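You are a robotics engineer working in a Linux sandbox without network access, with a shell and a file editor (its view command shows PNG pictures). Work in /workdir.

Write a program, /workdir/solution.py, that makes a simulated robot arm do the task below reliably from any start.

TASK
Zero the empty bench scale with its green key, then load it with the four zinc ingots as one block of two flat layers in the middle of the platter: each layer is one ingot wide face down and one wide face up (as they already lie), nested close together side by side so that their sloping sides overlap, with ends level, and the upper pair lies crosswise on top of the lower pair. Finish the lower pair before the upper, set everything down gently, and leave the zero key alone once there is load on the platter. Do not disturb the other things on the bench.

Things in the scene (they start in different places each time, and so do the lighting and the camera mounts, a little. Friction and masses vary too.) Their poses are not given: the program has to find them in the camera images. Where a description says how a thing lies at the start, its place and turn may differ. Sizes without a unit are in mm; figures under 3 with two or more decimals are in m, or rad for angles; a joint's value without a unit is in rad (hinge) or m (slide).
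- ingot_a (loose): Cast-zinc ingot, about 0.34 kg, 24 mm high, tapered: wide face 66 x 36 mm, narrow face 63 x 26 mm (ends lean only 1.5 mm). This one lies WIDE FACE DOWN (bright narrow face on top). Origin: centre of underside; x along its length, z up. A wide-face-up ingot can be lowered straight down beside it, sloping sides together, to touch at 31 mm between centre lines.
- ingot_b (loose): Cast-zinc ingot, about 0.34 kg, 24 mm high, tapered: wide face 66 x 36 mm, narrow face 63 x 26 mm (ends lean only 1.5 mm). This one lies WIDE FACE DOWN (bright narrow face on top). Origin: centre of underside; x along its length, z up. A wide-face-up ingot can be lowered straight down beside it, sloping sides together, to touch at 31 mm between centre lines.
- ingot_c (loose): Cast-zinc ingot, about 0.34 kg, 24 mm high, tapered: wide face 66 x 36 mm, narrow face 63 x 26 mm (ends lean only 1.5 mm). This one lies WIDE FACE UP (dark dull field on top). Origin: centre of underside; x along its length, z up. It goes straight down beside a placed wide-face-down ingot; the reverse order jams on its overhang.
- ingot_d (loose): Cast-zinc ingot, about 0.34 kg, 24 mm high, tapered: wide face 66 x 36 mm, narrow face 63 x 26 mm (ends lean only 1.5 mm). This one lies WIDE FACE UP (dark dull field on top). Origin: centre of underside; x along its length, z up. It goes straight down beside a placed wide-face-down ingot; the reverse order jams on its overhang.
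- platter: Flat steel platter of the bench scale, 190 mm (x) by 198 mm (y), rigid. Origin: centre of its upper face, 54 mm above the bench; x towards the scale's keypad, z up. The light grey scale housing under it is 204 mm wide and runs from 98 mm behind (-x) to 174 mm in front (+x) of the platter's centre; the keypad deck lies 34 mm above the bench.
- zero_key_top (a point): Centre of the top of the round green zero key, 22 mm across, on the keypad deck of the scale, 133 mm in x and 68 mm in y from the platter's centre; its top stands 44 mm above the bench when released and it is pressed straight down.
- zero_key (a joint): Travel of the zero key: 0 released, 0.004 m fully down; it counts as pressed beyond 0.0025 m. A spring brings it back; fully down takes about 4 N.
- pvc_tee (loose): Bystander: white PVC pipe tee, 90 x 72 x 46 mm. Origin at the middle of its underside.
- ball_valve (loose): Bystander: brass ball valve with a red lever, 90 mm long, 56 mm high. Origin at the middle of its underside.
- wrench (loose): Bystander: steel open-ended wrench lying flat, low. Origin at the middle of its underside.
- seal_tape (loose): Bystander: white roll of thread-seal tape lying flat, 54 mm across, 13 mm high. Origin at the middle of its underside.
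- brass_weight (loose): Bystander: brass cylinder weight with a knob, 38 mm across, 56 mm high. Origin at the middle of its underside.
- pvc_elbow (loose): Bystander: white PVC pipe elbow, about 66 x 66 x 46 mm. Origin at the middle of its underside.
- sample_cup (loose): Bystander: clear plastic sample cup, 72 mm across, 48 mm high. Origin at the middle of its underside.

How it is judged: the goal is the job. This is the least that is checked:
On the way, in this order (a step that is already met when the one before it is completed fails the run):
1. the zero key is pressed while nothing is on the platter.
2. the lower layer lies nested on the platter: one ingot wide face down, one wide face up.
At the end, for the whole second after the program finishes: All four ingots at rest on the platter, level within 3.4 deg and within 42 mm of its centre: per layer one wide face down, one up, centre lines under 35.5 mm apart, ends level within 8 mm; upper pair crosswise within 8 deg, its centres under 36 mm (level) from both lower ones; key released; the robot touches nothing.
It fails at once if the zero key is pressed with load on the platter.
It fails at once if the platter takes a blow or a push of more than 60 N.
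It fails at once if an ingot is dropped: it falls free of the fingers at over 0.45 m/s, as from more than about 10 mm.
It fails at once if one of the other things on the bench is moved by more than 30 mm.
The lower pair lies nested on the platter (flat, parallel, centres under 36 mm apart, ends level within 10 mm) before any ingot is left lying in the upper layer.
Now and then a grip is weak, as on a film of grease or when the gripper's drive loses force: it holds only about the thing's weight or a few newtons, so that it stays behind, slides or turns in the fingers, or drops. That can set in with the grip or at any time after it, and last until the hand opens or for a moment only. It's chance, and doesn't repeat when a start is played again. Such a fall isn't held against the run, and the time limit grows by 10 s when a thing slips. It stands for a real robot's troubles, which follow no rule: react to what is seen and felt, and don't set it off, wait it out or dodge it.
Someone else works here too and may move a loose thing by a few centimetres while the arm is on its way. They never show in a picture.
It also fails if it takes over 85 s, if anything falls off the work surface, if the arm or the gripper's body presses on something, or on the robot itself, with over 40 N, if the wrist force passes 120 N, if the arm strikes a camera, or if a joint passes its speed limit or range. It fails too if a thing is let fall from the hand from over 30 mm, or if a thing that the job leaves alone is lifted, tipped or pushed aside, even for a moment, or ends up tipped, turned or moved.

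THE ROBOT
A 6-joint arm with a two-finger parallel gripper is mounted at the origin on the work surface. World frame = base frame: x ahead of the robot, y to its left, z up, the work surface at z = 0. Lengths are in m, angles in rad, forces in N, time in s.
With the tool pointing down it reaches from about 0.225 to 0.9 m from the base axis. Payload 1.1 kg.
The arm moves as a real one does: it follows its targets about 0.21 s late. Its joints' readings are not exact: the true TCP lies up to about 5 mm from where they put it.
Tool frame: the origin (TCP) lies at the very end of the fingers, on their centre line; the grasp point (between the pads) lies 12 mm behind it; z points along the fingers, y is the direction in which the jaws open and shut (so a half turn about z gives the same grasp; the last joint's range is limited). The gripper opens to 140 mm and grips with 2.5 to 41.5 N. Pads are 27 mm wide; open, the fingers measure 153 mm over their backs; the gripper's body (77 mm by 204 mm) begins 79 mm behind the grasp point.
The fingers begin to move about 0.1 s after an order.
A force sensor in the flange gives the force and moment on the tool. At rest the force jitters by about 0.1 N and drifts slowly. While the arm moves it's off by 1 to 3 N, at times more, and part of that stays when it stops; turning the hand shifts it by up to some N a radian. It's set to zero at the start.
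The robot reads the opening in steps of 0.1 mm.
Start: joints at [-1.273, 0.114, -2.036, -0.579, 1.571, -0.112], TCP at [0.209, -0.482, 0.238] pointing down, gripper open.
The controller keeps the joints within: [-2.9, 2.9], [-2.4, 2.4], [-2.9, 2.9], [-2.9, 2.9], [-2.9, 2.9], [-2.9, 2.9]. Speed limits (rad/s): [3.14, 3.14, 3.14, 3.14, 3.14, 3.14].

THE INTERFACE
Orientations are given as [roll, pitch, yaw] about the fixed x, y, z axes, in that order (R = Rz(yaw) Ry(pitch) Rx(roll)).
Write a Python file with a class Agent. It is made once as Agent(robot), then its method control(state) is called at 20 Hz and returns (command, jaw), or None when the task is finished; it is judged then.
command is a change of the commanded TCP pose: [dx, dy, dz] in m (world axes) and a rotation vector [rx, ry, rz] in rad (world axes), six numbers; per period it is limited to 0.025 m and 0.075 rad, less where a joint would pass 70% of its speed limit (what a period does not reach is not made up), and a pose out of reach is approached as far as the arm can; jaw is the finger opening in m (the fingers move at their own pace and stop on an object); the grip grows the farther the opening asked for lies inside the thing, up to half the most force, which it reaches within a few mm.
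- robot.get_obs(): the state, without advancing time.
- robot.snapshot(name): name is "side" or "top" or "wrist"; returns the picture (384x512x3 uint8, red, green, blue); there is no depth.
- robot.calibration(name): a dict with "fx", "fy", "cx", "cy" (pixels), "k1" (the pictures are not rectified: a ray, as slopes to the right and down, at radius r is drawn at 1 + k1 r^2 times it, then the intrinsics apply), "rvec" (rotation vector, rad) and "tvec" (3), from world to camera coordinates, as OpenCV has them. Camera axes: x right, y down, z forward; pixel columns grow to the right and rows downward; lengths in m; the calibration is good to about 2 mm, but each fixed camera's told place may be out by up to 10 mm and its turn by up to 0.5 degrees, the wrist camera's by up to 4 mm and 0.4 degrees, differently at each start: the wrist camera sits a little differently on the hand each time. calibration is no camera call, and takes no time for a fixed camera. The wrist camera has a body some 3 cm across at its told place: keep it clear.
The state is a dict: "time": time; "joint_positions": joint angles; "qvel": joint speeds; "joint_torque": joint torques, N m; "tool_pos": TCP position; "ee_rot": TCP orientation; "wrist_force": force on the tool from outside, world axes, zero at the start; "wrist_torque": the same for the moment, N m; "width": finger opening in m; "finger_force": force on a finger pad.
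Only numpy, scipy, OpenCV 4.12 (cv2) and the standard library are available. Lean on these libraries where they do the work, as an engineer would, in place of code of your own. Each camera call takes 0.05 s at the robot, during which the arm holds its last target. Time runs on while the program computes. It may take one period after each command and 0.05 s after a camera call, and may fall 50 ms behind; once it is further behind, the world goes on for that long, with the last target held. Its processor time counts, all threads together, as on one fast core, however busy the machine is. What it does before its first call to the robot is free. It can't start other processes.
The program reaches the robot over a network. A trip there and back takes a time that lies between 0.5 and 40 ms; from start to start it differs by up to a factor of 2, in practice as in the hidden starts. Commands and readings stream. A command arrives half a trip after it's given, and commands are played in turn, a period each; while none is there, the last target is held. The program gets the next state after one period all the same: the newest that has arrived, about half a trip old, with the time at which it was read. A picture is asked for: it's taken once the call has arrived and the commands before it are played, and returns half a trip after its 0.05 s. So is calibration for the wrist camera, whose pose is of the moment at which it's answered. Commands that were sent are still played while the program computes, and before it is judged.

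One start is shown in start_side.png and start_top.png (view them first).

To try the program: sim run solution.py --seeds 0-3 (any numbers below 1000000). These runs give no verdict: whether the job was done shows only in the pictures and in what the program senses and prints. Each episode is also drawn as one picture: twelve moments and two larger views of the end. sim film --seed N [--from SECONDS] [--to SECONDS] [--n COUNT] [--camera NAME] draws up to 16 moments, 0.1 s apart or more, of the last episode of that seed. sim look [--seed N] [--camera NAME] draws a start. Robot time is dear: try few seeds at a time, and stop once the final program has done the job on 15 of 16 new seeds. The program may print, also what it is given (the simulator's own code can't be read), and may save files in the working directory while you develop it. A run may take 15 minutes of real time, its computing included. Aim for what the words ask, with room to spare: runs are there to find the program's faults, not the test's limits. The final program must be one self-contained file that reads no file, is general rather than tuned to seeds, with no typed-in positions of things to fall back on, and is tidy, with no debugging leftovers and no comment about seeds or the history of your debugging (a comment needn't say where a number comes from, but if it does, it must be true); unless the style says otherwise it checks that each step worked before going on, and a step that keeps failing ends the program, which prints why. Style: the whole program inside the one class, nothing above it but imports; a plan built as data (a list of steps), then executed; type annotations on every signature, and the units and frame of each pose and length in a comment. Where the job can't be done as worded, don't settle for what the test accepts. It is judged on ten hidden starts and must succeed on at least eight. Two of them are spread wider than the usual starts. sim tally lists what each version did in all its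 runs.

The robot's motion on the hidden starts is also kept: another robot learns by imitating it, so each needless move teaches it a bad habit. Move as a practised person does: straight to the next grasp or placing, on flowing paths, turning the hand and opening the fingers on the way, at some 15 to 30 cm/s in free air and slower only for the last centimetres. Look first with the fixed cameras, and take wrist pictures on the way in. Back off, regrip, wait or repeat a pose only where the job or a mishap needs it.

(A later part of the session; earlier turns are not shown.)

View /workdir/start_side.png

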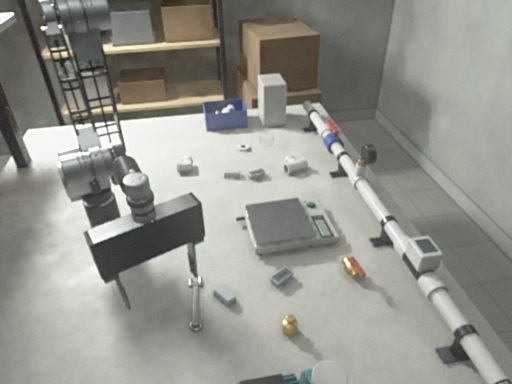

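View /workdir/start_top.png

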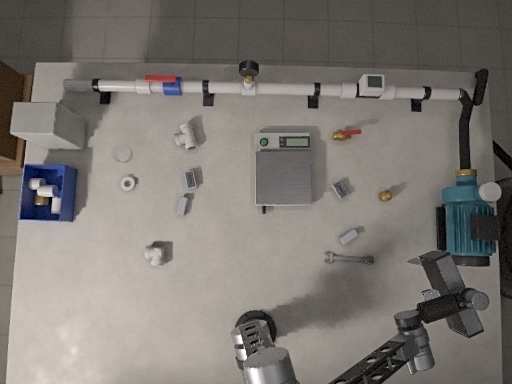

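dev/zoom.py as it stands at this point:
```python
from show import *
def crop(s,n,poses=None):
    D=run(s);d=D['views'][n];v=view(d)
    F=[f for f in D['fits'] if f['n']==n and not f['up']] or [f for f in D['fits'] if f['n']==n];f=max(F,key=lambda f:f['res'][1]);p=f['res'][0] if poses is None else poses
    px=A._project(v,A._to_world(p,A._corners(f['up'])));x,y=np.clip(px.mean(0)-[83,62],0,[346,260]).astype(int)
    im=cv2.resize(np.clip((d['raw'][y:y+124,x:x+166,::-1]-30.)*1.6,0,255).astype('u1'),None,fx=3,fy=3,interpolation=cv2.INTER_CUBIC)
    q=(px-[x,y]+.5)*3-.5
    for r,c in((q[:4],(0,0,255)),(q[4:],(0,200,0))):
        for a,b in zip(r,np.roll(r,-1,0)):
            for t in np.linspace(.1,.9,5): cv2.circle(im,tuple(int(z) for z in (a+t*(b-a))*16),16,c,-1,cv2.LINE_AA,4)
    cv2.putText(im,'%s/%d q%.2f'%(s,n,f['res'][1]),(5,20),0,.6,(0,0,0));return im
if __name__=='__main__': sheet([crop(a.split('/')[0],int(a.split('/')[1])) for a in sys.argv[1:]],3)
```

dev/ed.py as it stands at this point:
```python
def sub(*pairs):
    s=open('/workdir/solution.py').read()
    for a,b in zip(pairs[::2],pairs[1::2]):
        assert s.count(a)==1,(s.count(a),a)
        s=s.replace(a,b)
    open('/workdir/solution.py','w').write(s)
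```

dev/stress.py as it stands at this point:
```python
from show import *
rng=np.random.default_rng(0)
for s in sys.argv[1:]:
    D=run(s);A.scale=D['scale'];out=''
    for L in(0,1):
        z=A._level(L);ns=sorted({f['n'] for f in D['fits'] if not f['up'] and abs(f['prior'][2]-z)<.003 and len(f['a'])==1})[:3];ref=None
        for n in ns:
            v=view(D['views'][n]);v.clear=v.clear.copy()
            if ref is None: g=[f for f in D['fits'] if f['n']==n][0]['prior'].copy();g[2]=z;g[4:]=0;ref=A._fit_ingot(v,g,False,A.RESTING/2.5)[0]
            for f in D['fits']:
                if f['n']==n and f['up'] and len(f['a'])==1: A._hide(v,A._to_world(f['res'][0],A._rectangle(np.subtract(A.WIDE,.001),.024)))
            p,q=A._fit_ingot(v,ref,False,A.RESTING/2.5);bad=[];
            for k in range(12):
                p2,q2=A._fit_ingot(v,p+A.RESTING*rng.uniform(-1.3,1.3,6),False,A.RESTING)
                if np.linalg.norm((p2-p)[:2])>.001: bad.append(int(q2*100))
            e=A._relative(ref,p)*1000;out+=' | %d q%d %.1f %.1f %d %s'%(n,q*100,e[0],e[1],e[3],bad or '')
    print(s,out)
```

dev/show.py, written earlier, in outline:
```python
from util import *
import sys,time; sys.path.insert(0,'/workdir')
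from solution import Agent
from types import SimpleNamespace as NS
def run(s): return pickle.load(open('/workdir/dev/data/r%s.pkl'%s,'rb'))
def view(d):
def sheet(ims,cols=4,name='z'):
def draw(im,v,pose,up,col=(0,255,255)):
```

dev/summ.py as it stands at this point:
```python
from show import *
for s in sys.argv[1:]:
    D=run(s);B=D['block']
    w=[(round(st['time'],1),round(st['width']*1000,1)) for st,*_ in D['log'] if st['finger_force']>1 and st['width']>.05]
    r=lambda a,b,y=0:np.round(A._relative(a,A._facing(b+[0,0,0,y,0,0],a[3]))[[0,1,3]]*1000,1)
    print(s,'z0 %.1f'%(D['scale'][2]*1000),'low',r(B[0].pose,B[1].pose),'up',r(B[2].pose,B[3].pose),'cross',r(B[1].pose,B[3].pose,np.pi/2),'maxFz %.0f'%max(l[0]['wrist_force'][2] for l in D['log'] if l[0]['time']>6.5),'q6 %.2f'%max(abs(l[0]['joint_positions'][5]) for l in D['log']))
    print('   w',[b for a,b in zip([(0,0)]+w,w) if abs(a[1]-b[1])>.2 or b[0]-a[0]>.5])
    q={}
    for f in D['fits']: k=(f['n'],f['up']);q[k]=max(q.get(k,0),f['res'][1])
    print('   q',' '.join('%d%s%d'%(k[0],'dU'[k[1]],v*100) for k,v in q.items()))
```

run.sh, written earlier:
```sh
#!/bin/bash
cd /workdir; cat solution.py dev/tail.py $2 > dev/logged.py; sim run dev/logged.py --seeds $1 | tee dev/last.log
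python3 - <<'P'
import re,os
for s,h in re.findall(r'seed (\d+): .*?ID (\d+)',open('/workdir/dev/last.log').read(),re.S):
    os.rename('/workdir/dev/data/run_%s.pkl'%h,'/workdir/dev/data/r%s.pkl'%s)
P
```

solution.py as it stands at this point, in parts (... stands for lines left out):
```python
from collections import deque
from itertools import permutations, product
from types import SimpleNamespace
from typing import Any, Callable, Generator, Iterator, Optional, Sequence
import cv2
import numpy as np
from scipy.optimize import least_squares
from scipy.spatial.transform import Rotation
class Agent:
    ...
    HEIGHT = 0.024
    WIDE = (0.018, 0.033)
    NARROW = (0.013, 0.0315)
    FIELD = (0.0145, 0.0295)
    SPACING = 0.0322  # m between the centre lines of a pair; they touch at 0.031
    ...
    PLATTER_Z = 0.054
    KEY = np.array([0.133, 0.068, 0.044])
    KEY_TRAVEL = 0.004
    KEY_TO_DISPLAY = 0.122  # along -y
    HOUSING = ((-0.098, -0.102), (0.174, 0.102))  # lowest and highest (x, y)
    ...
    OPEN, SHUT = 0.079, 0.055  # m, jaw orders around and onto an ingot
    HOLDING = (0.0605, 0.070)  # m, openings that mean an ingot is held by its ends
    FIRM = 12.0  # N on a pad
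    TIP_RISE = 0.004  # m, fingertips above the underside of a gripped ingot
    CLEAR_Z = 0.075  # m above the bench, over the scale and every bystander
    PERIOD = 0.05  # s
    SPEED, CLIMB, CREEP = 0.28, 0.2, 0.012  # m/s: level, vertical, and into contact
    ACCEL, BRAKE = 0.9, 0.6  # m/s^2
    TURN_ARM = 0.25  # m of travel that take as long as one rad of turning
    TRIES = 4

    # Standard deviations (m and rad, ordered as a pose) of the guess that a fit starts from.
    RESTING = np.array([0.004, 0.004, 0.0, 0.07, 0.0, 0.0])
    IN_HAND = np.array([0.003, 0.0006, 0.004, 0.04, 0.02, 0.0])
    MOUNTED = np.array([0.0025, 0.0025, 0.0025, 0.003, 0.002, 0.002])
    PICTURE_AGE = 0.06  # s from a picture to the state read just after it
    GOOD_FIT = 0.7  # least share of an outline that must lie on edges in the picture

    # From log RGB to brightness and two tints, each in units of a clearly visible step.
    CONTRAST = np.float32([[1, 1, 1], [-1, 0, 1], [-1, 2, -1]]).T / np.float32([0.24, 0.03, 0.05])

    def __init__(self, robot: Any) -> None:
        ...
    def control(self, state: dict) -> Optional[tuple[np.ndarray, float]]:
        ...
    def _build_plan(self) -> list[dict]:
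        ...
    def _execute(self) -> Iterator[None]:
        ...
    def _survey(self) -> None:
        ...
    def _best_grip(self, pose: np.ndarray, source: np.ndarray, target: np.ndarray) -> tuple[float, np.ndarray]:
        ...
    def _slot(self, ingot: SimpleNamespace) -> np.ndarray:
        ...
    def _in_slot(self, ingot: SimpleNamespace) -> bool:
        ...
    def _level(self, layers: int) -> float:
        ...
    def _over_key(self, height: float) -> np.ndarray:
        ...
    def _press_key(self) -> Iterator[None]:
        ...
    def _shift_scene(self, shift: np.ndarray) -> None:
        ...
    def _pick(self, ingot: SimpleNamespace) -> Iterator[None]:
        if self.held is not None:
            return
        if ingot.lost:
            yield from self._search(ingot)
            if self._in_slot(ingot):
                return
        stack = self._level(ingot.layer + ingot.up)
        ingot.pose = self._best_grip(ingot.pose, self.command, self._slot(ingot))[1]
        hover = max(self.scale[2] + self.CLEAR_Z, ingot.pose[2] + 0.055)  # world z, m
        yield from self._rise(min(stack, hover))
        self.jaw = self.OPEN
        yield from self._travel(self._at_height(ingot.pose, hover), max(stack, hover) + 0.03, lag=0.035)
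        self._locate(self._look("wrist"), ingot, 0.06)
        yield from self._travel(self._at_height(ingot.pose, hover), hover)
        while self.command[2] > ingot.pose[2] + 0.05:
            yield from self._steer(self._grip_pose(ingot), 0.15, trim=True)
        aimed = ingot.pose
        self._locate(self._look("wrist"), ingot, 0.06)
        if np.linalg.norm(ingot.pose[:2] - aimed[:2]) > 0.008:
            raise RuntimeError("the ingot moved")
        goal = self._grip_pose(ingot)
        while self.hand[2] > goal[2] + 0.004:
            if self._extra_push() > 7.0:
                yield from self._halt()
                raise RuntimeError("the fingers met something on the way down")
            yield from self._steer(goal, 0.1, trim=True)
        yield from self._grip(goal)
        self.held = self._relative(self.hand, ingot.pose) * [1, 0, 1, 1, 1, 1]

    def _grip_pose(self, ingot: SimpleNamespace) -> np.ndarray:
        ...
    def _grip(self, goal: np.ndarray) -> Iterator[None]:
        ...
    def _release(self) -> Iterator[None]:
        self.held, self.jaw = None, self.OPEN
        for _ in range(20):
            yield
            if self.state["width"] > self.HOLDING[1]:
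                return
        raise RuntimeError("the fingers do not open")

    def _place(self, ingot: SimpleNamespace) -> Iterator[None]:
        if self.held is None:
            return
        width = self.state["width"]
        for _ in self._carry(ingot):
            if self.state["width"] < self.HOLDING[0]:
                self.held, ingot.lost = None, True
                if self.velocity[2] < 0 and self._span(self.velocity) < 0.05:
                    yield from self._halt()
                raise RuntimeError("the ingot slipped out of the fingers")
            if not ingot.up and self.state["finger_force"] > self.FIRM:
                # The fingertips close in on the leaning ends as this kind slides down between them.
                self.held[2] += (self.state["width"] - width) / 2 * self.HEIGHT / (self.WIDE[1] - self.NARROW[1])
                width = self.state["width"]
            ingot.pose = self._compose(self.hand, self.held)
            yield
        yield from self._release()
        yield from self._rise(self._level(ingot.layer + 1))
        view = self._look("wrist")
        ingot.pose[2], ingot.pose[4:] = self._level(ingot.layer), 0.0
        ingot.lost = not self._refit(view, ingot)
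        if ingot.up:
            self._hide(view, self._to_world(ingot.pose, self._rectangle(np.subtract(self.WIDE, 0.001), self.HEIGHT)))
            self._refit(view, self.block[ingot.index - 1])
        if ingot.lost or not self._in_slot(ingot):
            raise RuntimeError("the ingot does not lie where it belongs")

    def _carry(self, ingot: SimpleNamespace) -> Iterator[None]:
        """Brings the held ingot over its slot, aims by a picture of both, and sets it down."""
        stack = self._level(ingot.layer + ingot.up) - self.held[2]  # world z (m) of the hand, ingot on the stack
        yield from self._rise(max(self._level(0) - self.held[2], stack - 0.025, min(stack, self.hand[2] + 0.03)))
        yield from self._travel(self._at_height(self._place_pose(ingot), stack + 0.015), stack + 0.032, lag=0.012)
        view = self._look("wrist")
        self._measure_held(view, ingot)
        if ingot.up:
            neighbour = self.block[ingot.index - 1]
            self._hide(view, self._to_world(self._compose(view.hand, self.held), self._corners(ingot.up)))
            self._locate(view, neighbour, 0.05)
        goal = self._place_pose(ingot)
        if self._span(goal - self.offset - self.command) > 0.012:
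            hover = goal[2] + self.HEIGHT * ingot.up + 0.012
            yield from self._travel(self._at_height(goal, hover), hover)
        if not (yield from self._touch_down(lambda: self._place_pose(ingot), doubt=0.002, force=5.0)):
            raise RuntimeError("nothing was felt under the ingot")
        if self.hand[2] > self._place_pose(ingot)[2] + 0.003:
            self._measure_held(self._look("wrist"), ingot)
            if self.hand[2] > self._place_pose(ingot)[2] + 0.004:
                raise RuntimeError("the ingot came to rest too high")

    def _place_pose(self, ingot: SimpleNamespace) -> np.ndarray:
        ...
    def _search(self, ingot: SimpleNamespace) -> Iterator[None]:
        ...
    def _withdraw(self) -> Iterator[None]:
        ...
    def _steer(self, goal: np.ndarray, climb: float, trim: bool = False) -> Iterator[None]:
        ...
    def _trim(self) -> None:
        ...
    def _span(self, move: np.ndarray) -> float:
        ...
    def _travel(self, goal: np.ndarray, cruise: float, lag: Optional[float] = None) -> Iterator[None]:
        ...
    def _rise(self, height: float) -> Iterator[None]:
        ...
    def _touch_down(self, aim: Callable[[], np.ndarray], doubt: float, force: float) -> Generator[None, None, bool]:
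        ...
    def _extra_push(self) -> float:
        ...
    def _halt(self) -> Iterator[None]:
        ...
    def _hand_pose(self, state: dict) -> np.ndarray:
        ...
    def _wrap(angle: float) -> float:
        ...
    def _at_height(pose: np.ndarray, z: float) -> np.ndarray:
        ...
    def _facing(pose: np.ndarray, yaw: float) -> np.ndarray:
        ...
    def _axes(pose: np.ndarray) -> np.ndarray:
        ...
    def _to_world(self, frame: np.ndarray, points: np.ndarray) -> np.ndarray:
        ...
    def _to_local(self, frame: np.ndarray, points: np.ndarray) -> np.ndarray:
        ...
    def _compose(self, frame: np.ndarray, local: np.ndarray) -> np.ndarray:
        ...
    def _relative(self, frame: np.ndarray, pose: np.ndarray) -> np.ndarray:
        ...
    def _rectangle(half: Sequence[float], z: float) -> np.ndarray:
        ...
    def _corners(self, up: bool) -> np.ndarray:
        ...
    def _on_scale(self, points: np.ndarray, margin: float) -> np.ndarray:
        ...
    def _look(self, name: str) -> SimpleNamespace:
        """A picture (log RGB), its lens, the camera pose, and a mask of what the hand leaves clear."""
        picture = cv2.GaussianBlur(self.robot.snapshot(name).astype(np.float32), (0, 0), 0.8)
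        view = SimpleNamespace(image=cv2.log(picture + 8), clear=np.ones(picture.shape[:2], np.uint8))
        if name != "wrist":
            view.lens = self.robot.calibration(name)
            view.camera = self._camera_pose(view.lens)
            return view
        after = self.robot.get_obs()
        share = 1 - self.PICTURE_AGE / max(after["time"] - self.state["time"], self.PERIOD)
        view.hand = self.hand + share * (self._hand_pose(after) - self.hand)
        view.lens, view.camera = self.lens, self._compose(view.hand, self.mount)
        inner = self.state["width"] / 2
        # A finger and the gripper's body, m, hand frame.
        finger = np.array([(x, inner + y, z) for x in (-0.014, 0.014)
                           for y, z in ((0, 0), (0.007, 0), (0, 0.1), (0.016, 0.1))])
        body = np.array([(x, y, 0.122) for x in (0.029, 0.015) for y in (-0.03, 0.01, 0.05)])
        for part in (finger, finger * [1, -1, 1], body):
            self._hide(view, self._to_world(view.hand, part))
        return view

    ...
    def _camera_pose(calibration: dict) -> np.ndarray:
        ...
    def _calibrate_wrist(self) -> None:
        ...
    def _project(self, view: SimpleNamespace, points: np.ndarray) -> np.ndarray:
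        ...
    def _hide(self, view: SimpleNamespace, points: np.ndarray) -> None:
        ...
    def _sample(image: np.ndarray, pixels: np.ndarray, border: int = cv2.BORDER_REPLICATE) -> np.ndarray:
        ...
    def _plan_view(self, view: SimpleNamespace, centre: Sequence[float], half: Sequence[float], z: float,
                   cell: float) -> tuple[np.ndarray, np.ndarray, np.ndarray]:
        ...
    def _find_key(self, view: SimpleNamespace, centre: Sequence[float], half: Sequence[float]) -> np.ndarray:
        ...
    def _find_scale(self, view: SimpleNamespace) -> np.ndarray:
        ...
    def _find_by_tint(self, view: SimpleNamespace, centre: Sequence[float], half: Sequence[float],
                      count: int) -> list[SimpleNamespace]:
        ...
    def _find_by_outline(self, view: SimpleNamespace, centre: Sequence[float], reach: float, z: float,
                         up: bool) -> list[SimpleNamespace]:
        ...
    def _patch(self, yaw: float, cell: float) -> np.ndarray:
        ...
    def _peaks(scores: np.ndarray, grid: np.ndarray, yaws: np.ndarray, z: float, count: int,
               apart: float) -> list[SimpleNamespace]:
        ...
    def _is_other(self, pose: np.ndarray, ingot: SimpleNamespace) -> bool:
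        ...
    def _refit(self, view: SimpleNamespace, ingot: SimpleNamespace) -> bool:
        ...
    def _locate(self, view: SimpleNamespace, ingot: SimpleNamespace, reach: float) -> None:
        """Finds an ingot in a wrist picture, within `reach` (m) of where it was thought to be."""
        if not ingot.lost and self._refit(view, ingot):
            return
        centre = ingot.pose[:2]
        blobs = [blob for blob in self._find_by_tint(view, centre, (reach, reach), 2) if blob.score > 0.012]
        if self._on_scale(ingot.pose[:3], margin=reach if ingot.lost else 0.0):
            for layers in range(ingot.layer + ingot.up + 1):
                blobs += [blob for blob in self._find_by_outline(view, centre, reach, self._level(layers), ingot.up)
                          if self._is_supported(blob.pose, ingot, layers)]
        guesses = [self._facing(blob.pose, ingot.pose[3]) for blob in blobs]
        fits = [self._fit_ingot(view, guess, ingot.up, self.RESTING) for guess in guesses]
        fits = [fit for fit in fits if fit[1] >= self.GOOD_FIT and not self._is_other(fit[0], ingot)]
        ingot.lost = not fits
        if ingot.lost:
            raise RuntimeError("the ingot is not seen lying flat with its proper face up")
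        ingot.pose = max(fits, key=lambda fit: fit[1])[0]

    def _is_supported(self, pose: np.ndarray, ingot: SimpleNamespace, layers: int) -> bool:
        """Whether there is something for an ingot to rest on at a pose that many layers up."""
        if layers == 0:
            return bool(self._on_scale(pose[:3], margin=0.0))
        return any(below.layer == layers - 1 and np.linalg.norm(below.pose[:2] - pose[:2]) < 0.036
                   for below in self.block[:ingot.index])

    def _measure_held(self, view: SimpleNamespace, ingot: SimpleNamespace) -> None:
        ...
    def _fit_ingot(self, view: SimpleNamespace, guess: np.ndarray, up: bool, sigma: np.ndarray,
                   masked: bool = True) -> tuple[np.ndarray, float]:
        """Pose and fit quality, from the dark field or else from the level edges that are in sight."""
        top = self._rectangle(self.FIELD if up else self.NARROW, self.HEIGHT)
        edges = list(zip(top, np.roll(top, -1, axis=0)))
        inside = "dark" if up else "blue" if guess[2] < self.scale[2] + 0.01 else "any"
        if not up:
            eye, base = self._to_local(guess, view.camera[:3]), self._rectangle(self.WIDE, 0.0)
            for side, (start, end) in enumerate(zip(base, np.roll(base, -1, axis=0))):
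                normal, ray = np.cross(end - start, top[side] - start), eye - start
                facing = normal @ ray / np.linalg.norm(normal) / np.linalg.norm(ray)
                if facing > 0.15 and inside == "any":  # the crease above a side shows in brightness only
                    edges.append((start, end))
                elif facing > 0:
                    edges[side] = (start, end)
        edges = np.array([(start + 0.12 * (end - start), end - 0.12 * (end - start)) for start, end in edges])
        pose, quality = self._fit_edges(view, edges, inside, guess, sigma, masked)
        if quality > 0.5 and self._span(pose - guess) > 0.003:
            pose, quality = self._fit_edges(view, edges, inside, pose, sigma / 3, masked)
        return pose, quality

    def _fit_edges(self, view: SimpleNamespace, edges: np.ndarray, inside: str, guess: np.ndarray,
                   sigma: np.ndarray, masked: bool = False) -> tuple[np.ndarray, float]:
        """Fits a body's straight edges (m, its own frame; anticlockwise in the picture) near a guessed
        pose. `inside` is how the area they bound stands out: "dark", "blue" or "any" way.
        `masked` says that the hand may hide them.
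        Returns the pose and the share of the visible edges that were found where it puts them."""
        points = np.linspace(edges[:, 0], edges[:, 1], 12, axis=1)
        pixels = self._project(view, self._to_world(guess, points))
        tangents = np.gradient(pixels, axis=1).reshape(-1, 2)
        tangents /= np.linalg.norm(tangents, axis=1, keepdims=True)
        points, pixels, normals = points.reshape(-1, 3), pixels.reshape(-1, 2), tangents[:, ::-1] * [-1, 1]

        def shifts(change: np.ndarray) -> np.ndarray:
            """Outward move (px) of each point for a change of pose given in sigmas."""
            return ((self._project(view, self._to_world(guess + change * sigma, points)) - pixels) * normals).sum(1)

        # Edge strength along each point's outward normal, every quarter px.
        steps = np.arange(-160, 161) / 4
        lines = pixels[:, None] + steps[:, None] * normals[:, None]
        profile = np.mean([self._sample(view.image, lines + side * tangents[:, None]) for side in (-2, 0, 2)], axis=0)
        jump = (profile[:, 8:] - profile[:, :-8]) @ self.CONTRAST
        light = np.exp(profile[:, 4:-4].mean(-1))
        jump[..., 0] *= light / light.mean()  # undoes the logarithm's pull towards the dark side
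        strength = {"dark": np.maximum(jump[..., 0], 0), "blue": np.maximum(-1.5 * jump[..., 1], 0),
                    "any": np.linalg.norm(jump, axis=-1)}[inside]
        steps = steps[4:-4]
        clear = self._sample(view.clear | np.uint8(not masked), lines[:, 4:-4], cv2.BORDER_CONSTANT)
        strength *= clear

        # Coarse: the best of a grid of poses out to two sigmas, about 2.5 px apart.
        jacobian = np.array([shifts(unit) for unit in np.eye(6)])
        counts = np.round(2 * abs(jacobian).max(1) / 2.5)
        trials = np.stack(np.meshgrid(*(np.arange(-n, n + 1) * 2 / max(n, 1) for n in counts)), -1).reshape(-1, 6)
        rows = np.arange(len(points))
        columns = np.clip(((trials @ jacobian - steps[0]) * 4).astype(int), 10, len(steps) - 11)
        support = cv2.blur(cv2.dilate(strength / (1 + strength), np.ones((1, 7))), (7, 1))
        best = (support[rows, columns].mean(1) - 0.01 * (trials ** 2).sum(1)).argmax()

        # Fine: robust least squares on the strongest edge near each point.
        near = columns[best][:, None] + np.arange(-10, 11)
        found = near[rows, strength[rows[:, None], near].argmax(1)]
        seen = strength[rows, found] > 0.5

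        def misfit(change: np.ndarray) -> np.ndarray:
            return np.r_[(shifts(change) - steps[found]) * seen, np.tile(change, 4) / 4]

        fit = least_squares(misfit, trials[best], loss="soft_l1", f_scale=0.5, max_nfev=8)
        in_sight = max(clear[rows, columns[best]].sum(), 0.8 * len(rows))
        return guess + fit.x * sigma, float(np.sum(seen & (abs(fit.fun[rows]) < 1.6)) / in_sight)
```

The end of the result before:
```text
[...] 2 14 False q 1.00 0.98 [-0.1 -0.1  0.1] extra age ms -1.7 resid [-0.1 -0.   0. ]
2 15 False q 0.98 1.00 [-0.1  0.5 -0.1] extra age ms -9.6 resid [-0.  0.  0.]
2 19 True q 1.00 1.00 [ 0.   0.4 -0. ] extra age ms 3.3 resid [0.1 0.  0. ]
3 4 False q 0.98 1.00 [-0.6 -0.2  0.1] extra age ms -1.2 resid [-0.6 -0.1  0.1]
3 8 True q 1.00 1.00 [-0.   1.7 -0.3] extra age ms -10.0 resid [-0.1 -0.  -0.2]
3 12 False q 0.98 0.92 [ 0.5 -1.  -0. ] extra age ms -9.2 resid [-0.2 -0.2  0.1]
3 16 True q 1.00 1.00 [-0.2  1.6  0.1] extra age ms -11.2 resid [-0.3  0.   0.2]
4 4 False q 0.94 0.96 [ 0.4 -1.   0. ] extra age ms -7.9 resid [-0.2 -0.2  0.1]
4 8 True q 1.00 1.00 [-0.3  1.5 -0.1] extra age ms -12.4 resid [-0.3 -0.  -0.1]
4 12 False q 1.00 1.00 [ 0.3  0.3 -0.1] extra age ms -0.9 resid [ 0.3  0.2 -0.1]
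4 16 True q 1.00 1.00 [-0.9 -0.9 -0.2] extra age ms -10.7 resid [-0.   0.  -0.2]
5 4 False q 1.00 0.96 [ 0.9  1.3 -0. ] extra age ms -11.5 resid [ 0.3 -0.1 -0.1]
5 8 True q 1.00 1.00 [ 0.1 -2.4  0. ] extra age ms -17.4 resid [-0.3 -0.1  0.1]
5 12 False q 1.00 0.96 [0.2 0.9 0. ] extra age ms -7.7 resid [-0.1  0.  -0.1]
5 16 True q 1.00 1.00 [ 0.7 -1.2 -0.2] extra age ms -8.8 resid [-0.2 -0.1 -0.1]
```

```bash
cd /workdir/dev; python3 - <<'E'
from zoom import *
rng=np.random.default_rng(1);o=[]
for s,n in((0,21),(3,18),(19,20),(19,12),(4,6),(19,8)):
    D=run(s);A.scale=D['scale'];v=view(D['views'][n]);g=[f for f in D['fits'] if f['n']==n and not f['up']][0]['prior'].copy();g[4:]=0;g[2]=A._level(g[2]>.065)
    for f in D['fits']:
        if f['n']==n and f['up'] and len(f['a'])==1: A._hide(v,A._to_world(f['res'][0],A._rectangle(np.subtract(A.WIDE,.001),.024)))
    p,q=A._fit_ingot(v,g,False,A.RESTING/2.5)
    p2=max((A._fit_ingot(v,p+A.RESTING*rng.uniform(-1.3,1.3,6),False,A.RESTING)[0] for k in range(30)),key=lambda x:np.linalg.norm((x-p)[:2]))
    print(s,n,A._relative(p,p2)*1000);o+=[crop(s,n,p),crop(s,n,p2)]
sheet(o,4)
for s in (0,1,2,3,4,5,18,19):
    D=run(s);T=[l[0]['time'] for l in D['log']];print(s,[int(1000*(T[T.index(v['t'])+1]-v['t'])) for v in D['views'][2:]])
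E
```

View /workdir/pics/z.png

```text
0 21 [-0.0257  2.8939  0.      1.4242  0.      0.    ]
3 18 [ 0.929  -0.042   0.      5.9832  0.      0.    ]
19 20 [  1.2625   0.0468   0.     -18.0966   0.       0.    ]
19 12 [-0.0172  0.1165  0.     -2.6778  0.      0.    ]
4 6 [ 0.2346 -0.0313  0.     13.6701  0.      0.    ]
19 8 [  0.4698   0.0359   0.     -30.6611   0.       0.    ]
0 [116, 116, 125, 116, 116, 125, 116, 224, 116, 125, 116, 116, 125, 116, 116, 116, 125, 116, 116, 125, 116]
1 [116, 116, 116, 116, 116, 116, 116, 116, 116, 116, 116, 116, 116, 116, 116, 116, 116]
2 [125, 125, 125, 125, 125, 125, 125, 125, 125, 125, 125, 250, 250, 125, 125, 133, 133, 133, 133, 133]
3 [116, 116, 116, 125, 116, 116, 116, 125, 116, 116, 116, 116, 125, 116, 116, 116, 125]
4 [133, 125, 125, 125, 125, 125, 133, 133, 133, 133, 125, 125, 125, 125, 133, 133, 133]
5 [116, 116, 116, 116, 116, 108, 116, 116, 116, 116, 116, 116, 108, 116, 116, 116, 116]
18 [125, 125, 125, 275, 133, 133, 133, 125, 125, 125, 125, 133, 133, 133, 125, 125, 125, 125]
19 [116, 116, 183, 183, 116, 116, 116, 116, 116, 116, 116, 116, 116, 116, 116, 116, 116, 116, 116]
```

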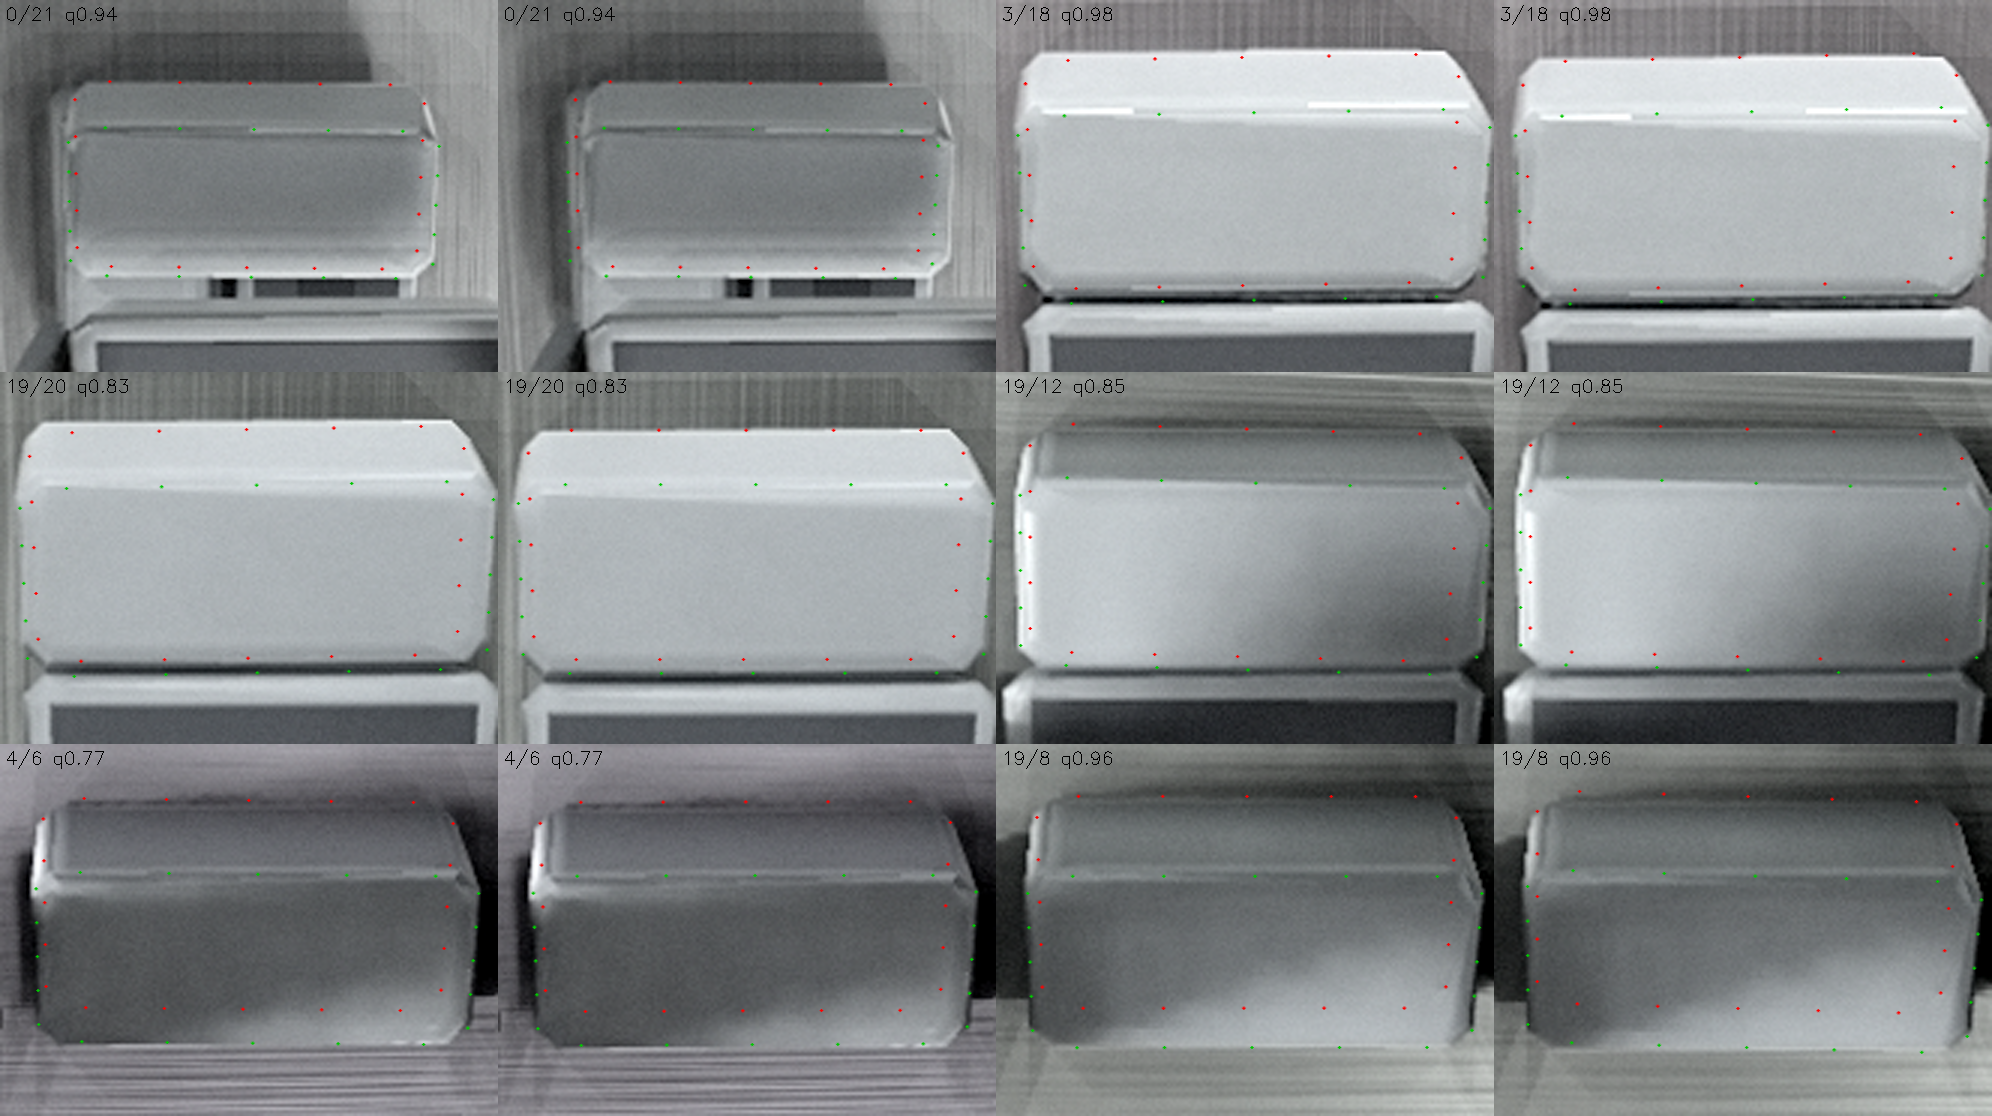

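```bash
cd /workdir/dev; python3 - <<'E'
from ed import sub
s=open('../solution.py').read()
a=s.index('        """Pose and fit quality, from');b=s.index('    def _fit_edges')
c=s.index('        if not ingot.lost and self._refit(view, ingot):');d=s.index('    def _is_supported')
sub(s[a:b],'''        """Pose and fit quality. The first pass picks the right edges and the second refines on them:
        the dark field of a wide-face-up ingot, the level parts of the outline of the other kind."""
        inside = "dark" if up else "blue" if guess[2] < self.scale[2] + 0.01 else "any"
        top, base = self._rectangle(self.FIELD if up else self.NARROW, self.HEIGHT), self._rectangle(self.WIDE, 0.0)
        tops, bases = (np.stack([0.88 * ring + 0.12 * np.roll(ring, -1, 0), 0.12 * ring + 0.88 * np.roll(ring, -1, 0)], 1)
                       for ring in (top, base))
        normals = np.cross(np.roll(base, -1, 0) - base, top - base)
        shown = ((self._to_local(guess, view.camera[:3]) - base) * normals).sum(1) > 0  # sides facing the camera
        outline = tops if up else np.vstack([tops[~shown], bases[shown]])
        # Without a tint to go by, the creases keep the outline from being mistaken for a parallel line.
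        first = np.vstack([outline, tops[shown]]) if inside == "any" else outline
        pose, rough = self._fit_edges(view, first, inside, guess, sigma, masked)
        if rough < 0.5:
            return pose, rough
        pose, fine = self._fit_edges(view, outline, inside, pose, sigma / 5, masked)
        return pose, (rough + fine) / 2 if inside == "any" else fine

''',
s[c:d],'''        if not ingot.lost and self._refit(view, ingot):
            return
        centre = ingot.pose[:2]
        blobs = [blob for blob in self._find_by_tint(view, centre, (reach, reach), 2) if blob.score > 0.012]
        if self._on_scale(ingot.pose[:3], margin=reach if ingot.lost else 0.0):
            for layers in range(ingot.layer + ingot.up + 1):
                blobs += [blob for blob in self._find_by_outline(view, centre, reach, self._level(layers), ingot.up)
                          if self._is_supported(blob.pose, ingot, layers)]
        guesses = [(self._facing(blob.pose, ingot.pose[3]), self.RESTING, 0.0) for blob in blobs]
        if not ingot.lost:
            guesses.append((ingot.pose, self.RESTING / 4, 0.12))  # a poorer fit will do where it was last seen
        best, ingot.lost = self.GOOD_FIT, True
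        for guess, sigma, credit in guesses:
            if self._is_other(guess, ingot):
                continue
            pose, quality = self._fit_ingot(view, guess, ingot.up, sigma)
            if quality + credit > best and (ingot.up or self._fit_ingot(view, pose, True, self.RESTING)[1] < 0.95):
                best, ingot.pose, ingot.lost = quality + credit, pose, False
        if ingot.lost:
            raise RuntimeError("the ingot is not seen lying flat with its proper face up")

''',
"PICTURE_AGE = 0.06","PICTURE_AGE = 0.052",
"""        yield from self._rise(self._level(ingot.layer + 1))
""","",
"""            if self.state["width"] > self.HOLDING[1]:
""","""            if self.state["width"] > self.OPEN - 0.004:
""",
"""        inner = self.state["width"] / 2
""","""        inner = after["width"] / 2
""",
"stack + 0.032, lag=0.012","stack + 0.032, lag=0.016",
"        yield from self._rise(min(stack, hover))\n","        yield from self._rise(stack + 0.002 if self._on_scale(self.command[:3], margin=0.0) else hover - 0.015)\n",
"(abs(fit.fun[rows]) < 1.6)) / in_sight)","(abs(fit.fun[rows]) < 1.6)) / in_sight)",
"in_sight = max(clear[rows, columns[best]].sum(), 0.8 * len(rows))","in_sight = max(np.sum(seen | (clear[rows, columns[best]] > 0)), 0.8 * len(rows))")
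E
python3 stress.py 0 1 2 3 4 5 18 19;  python3 - <<'E'
# does a wide-face-down ingot ever pass as wide-face-up?
from show import *
for s in (0,1,2,3,4,5,18,19):
    D=run(s);A.scale=D['scale']
    print(s,[int(100*A._fit_ingot(view(D['views'][f['n']]),f['res'][0],True,A.RESTING)[1]) for f in D['fits'] if not f['up'] and f['res'][1]>.7 and len(f['a'])==1])
E
```

```text
0  | 6 q95 0.0 -0.0 -1  | 9 q84 0.1 1.0 -4  | 10 q80 0.4 0.1 -15  | 18 q92 -0.0 -0.0 0  | 21 q93 0.6 -0.1 -1 [93, 92, 86, 91, 89, 78, 83, 93, 90, 87, 89] | 22 q97 0.7 0.3 -5 
1  | 6 q91 0.0 -0.0 0  | 9 q95 -0.3 -0.1 2  | 10 q98 0.7 0.1 -5  | 14 q98 0.0 -0.0 0  | 17 q100 0.1 0.1 -4  | 18 q92 0.6 -0.1 -4 
2  | 6 q80 -0.0 -0.0 0  | 9 q99 0.7 0.1 3  | 10 q94 1.7 0.6 2  | 17 q94 0.0 0.0 0  | 20 q89 0.9 0.5 9  | 21 q92 0.3 0.1 5 
3  | 6 q90 -0.0 0.0 0  | 9 q71 0.3 0.3 -2  | 10 q72 1.4 0.2 -6 [81] | 14 q87 0.0 -0.0 0  | 17 q97 -0.3 0.5 8  | 18 q70 -0.6 -0.1 7 
4  | 6 q82 0.1 -0.0 4  | 9 q96 -0.5 0.2 18  | 10 q82 0.2 0.4 27  | 14 q86 0.0 0.0 0  | 17 q94 0.5 0.5 5  | 18 q96 0.0 0.2 0 
5  | 6 q90 0.0 0.0 1  | 9 q95 0.3 1.0 -10  | 10 q83 1.0 0.3 -21  | 14 q95 -0.0 0.0 0  | 17 q92 -0.2 -1.0 -6  | 18 q96 0.2 -0.2 0 
18  | 7 q91 0.0 -0.0 0  | 10 q89 0.9 0.5 7  | 11 q81 1.3 0.3 0  | 15 q94 -0.0 -0.0 0  | 18 q97 0.8 0.4 -13  | 19 q92 0.7 0.2 -6 
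19  | 8 q88 -0.0 -0.0 0  | 11 q85 1.0 1.2 0  | 12 q72 2.2 0.4 0  | 16 q83 0.0 -0.0 0  | 19 q86 -0.1 0.2 5  | 20 q62 -0.6 -0.2 3 
0 [45, 45, 66, 50, 47, 41, 37, 56, 37, 41, 37, 72, 47]
1 [41, 43, 25, 22, 31, 37, 41, 58, 27, 41]
2 [38, 37, 60, 45, 39, 58, 43, 50, 54, 35, 41, 66, 25]
3 [45, 18, 52, 22, 45, 52, 27, 46, 41, 43]
4 [29, 39, 50, 41, 18, 16, 31, 54, 25]
5 [35, 41, 39, 43, 37, 29, 27, 39, 43, 54]
18 [29, 31, 33, 39, 33, 22, 45, 47, 47, 54]
19 [25, 22, 29, 47, 45, 52, 20, 27, 45, 58, 39]
```

```bash
cd /workdir; sed -i 's/self.RESTING)\[1\] < 0.95/self.RESTING)[1] < 0.88/' solution.py; dev/run.sh 0,6,7,15,18 | grep -v drawn; cd dev; python3 summ.py 0 6 7 15 18; cat > ends.py <<'E'
from show import *
o=[]
for s in sys.argv[1:]:
    D=run(s);A.scale=D['scale']
    for L in(0,1):
        F=[f for f in D['fits'] if f['up'] and f['res'][1]>.88 and abs(f['res'][0][2]-A._level(L))<.001 and len(f['a'])==1 and np.linalg.norm(f['res'][0][:2]-A.scale[:2])<.04 and D['views'][f['n']]['hand'][2]<A._level(L)+.1]
        if not F: o.append(np.zeros((230,240,3),'u1'));continue
        n=min(F[::-1],key=lambda f:round(D['views'][f['n']]['hand'][2]-A._level(L),2)>.025)['n']
        im=np.clip(D['views'][n]['raw'][85:315,165:405,::-1]*1.3,0,255).astype('u1').copy();cv2.putText(im,'%s %s'%(s,('low','up')[L]),(3,16),0,.55,(0,255,255));o.append(im)
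sheet(o,8)
E
python3 ends.py 0 6 7 15 18 1 2 3 4 5 19
```

View /workdir/pics/z.png

```text
seed 0: ran (23.42 s, 0.23 s of it while the program computed)
  peaks (forces smoothed over 0.04 s; joint_speed as a share of its limit): {'wrist_N': 20.81, 'joint_speed': 0.32}
  printed:
    ID 49058
    18.0 s, place lower ingot, wide face up: the ingot came to rest too high
    19.3 s, place lower ingot, wide face up: the ingot came to rest too high
    20.6 s, place lower ingot, wide face up: the ingot came to rest too high
    22.0 s, place lower ingot, wide face up: the ingot came to rest too high
    Stopped: 'place lower ingot, wide face up' keeps failing: the ingot came to rest too high.
seed 6: ran (35.26 s, 0.14 s of it while the program computed)
  peaks (forces smoothed over 0.04 s; joint_speed as a share of its limit): {'wrist_N': 19.58, 'joint_speed': 0.42}
  printed:
    ID 37127
    Done: centre lines 31.5 mm apart below, 32.0 mm above.
seed 7: ran (32.42 s, 0.15 s of it while the program computed)
  peaks (forces smoothed over 0.04 s; joint_speed as a share of its limit): {'wrist_N': 19.57, 'joint_speed': 0.33}
  printed:
    ID 80615
    Done: centre lines 31.5 mm apart below, 32.1 mm above.
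seed 15: ran (36.77 s, 0.17 s of it while the program computed)
  peaks (forces smoothed over 0.04 s; joint_speed as a share of its limit): {'wrist_N': 16.05, 'joint_speed': 0.36}
  printed:
    ID 85877
    9.6 s, place lower ingot, wide face down: the ingot slipped out of the fingers
    Done: centre lines 31.2 mm apart below, 31.3 mm above.
seed 18: ran (33.41 s, 0.19 s of it while the program computed)
  peaks (forces smoothed over 0.04 s; joint_speed as a share of its limit): {'wrist_N': 19.72, 'joint_speed': 0.46}; upsets: ['ingot_a was moved 35 mm at 3.5 s']
  printed:
    ID 90544
    Done: centre lines 31.8 mm apart below, 33.5 mm above.
5 run
0 z0 -2.1 low [-31.5   0.    0.5] up [ -4.8 252.    0. ] cross [ -70.3 -177.2   77.7] maxFz 9 q6 1.72
   w [(7.4, 64.7), (8.1, 63.6), (14.2, 65.4)]
   q 3d85 4d87 5d96 6d93 7U100 8U100 9U97 9d87 10U95 11U97 11d97 12U97 13U97 13d96 14U97 15U97 15d96 16U97
6 z0 -2.1 low [-31.5  -0.5  -3.6] up [-32.    2.   -9.4] cross [ 20.   15.2 -14. ] maxFz 10 q6 1.42
   w [(7.8, 64.7), (14.6, 65.5), (21.6, 64.7), (28.8, 65.4)]
   q 3d89 4d87 5d95 6d92 7U100 8U93 9U100 9d98 10U100 10d84 11d93 12d97 13d89 14d93 15U100 16U100 17U97 17d94 18U100 18d88
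7 z0 -2.1 low [-31.5  -0.7  15.9] up [-32.1  -1.4  -0.6] cross [ 17.7 -15.7 -10.6] maxFz 8 q6 1.64
   w [(8.2, 64.7), (14.6, 65.4), (21.2, 64.7), (27.2, 65.4)]
   q 3d85 4d95 5d91 6d91 7U100 8U100 9U100 9d98 10U100 10d91 11d100 12d100 13d96 14d92 15U100 16U100 17U100 17d94 18U100 18d92
15 z0 -2.1 low [-31.2  -0.3 -10.5] up [-31.3  -0.9  -3. ] cross [ 17.4 -13.6  -3. ] maxFz 10 q6 2.35
   w [(9.2, 64.7), (9.4, 64.5), (9.4, 64.2), (9.5, 63.6), (9.5, 62.8), (11.7, 64.7), (18.3, 65.4), (24.1, 64.7), (30.8, 65.4)]
   q 3d70 4d89 5d93 5U45 6d93 7d70 8d99 9d87 10U75 11U100 12U100 12d85 13U100 13d91 14d100 15d97 16d84 17d89 18U93 19U100 20U100 20d85 21U100 21d89
18 z0 -1.9 low [-31.8   0.5   8.1] up [-33.5   2.2   1.2] cross [19.6 16.5  0.5] maxFz 13 q6 1.94
   w [(7.7, 64.7), (14.2, 65.4), (20.9, 64.7), (27.5, 65.4)]
   q 3d97 3U31 4d100 5d96 6d81 7U100 8U100 9U100 9d94 10U100 10d93 11d100 12d100 13d85 14d97 15U100 16U100 17U100 17d95 18U100 18d98
```

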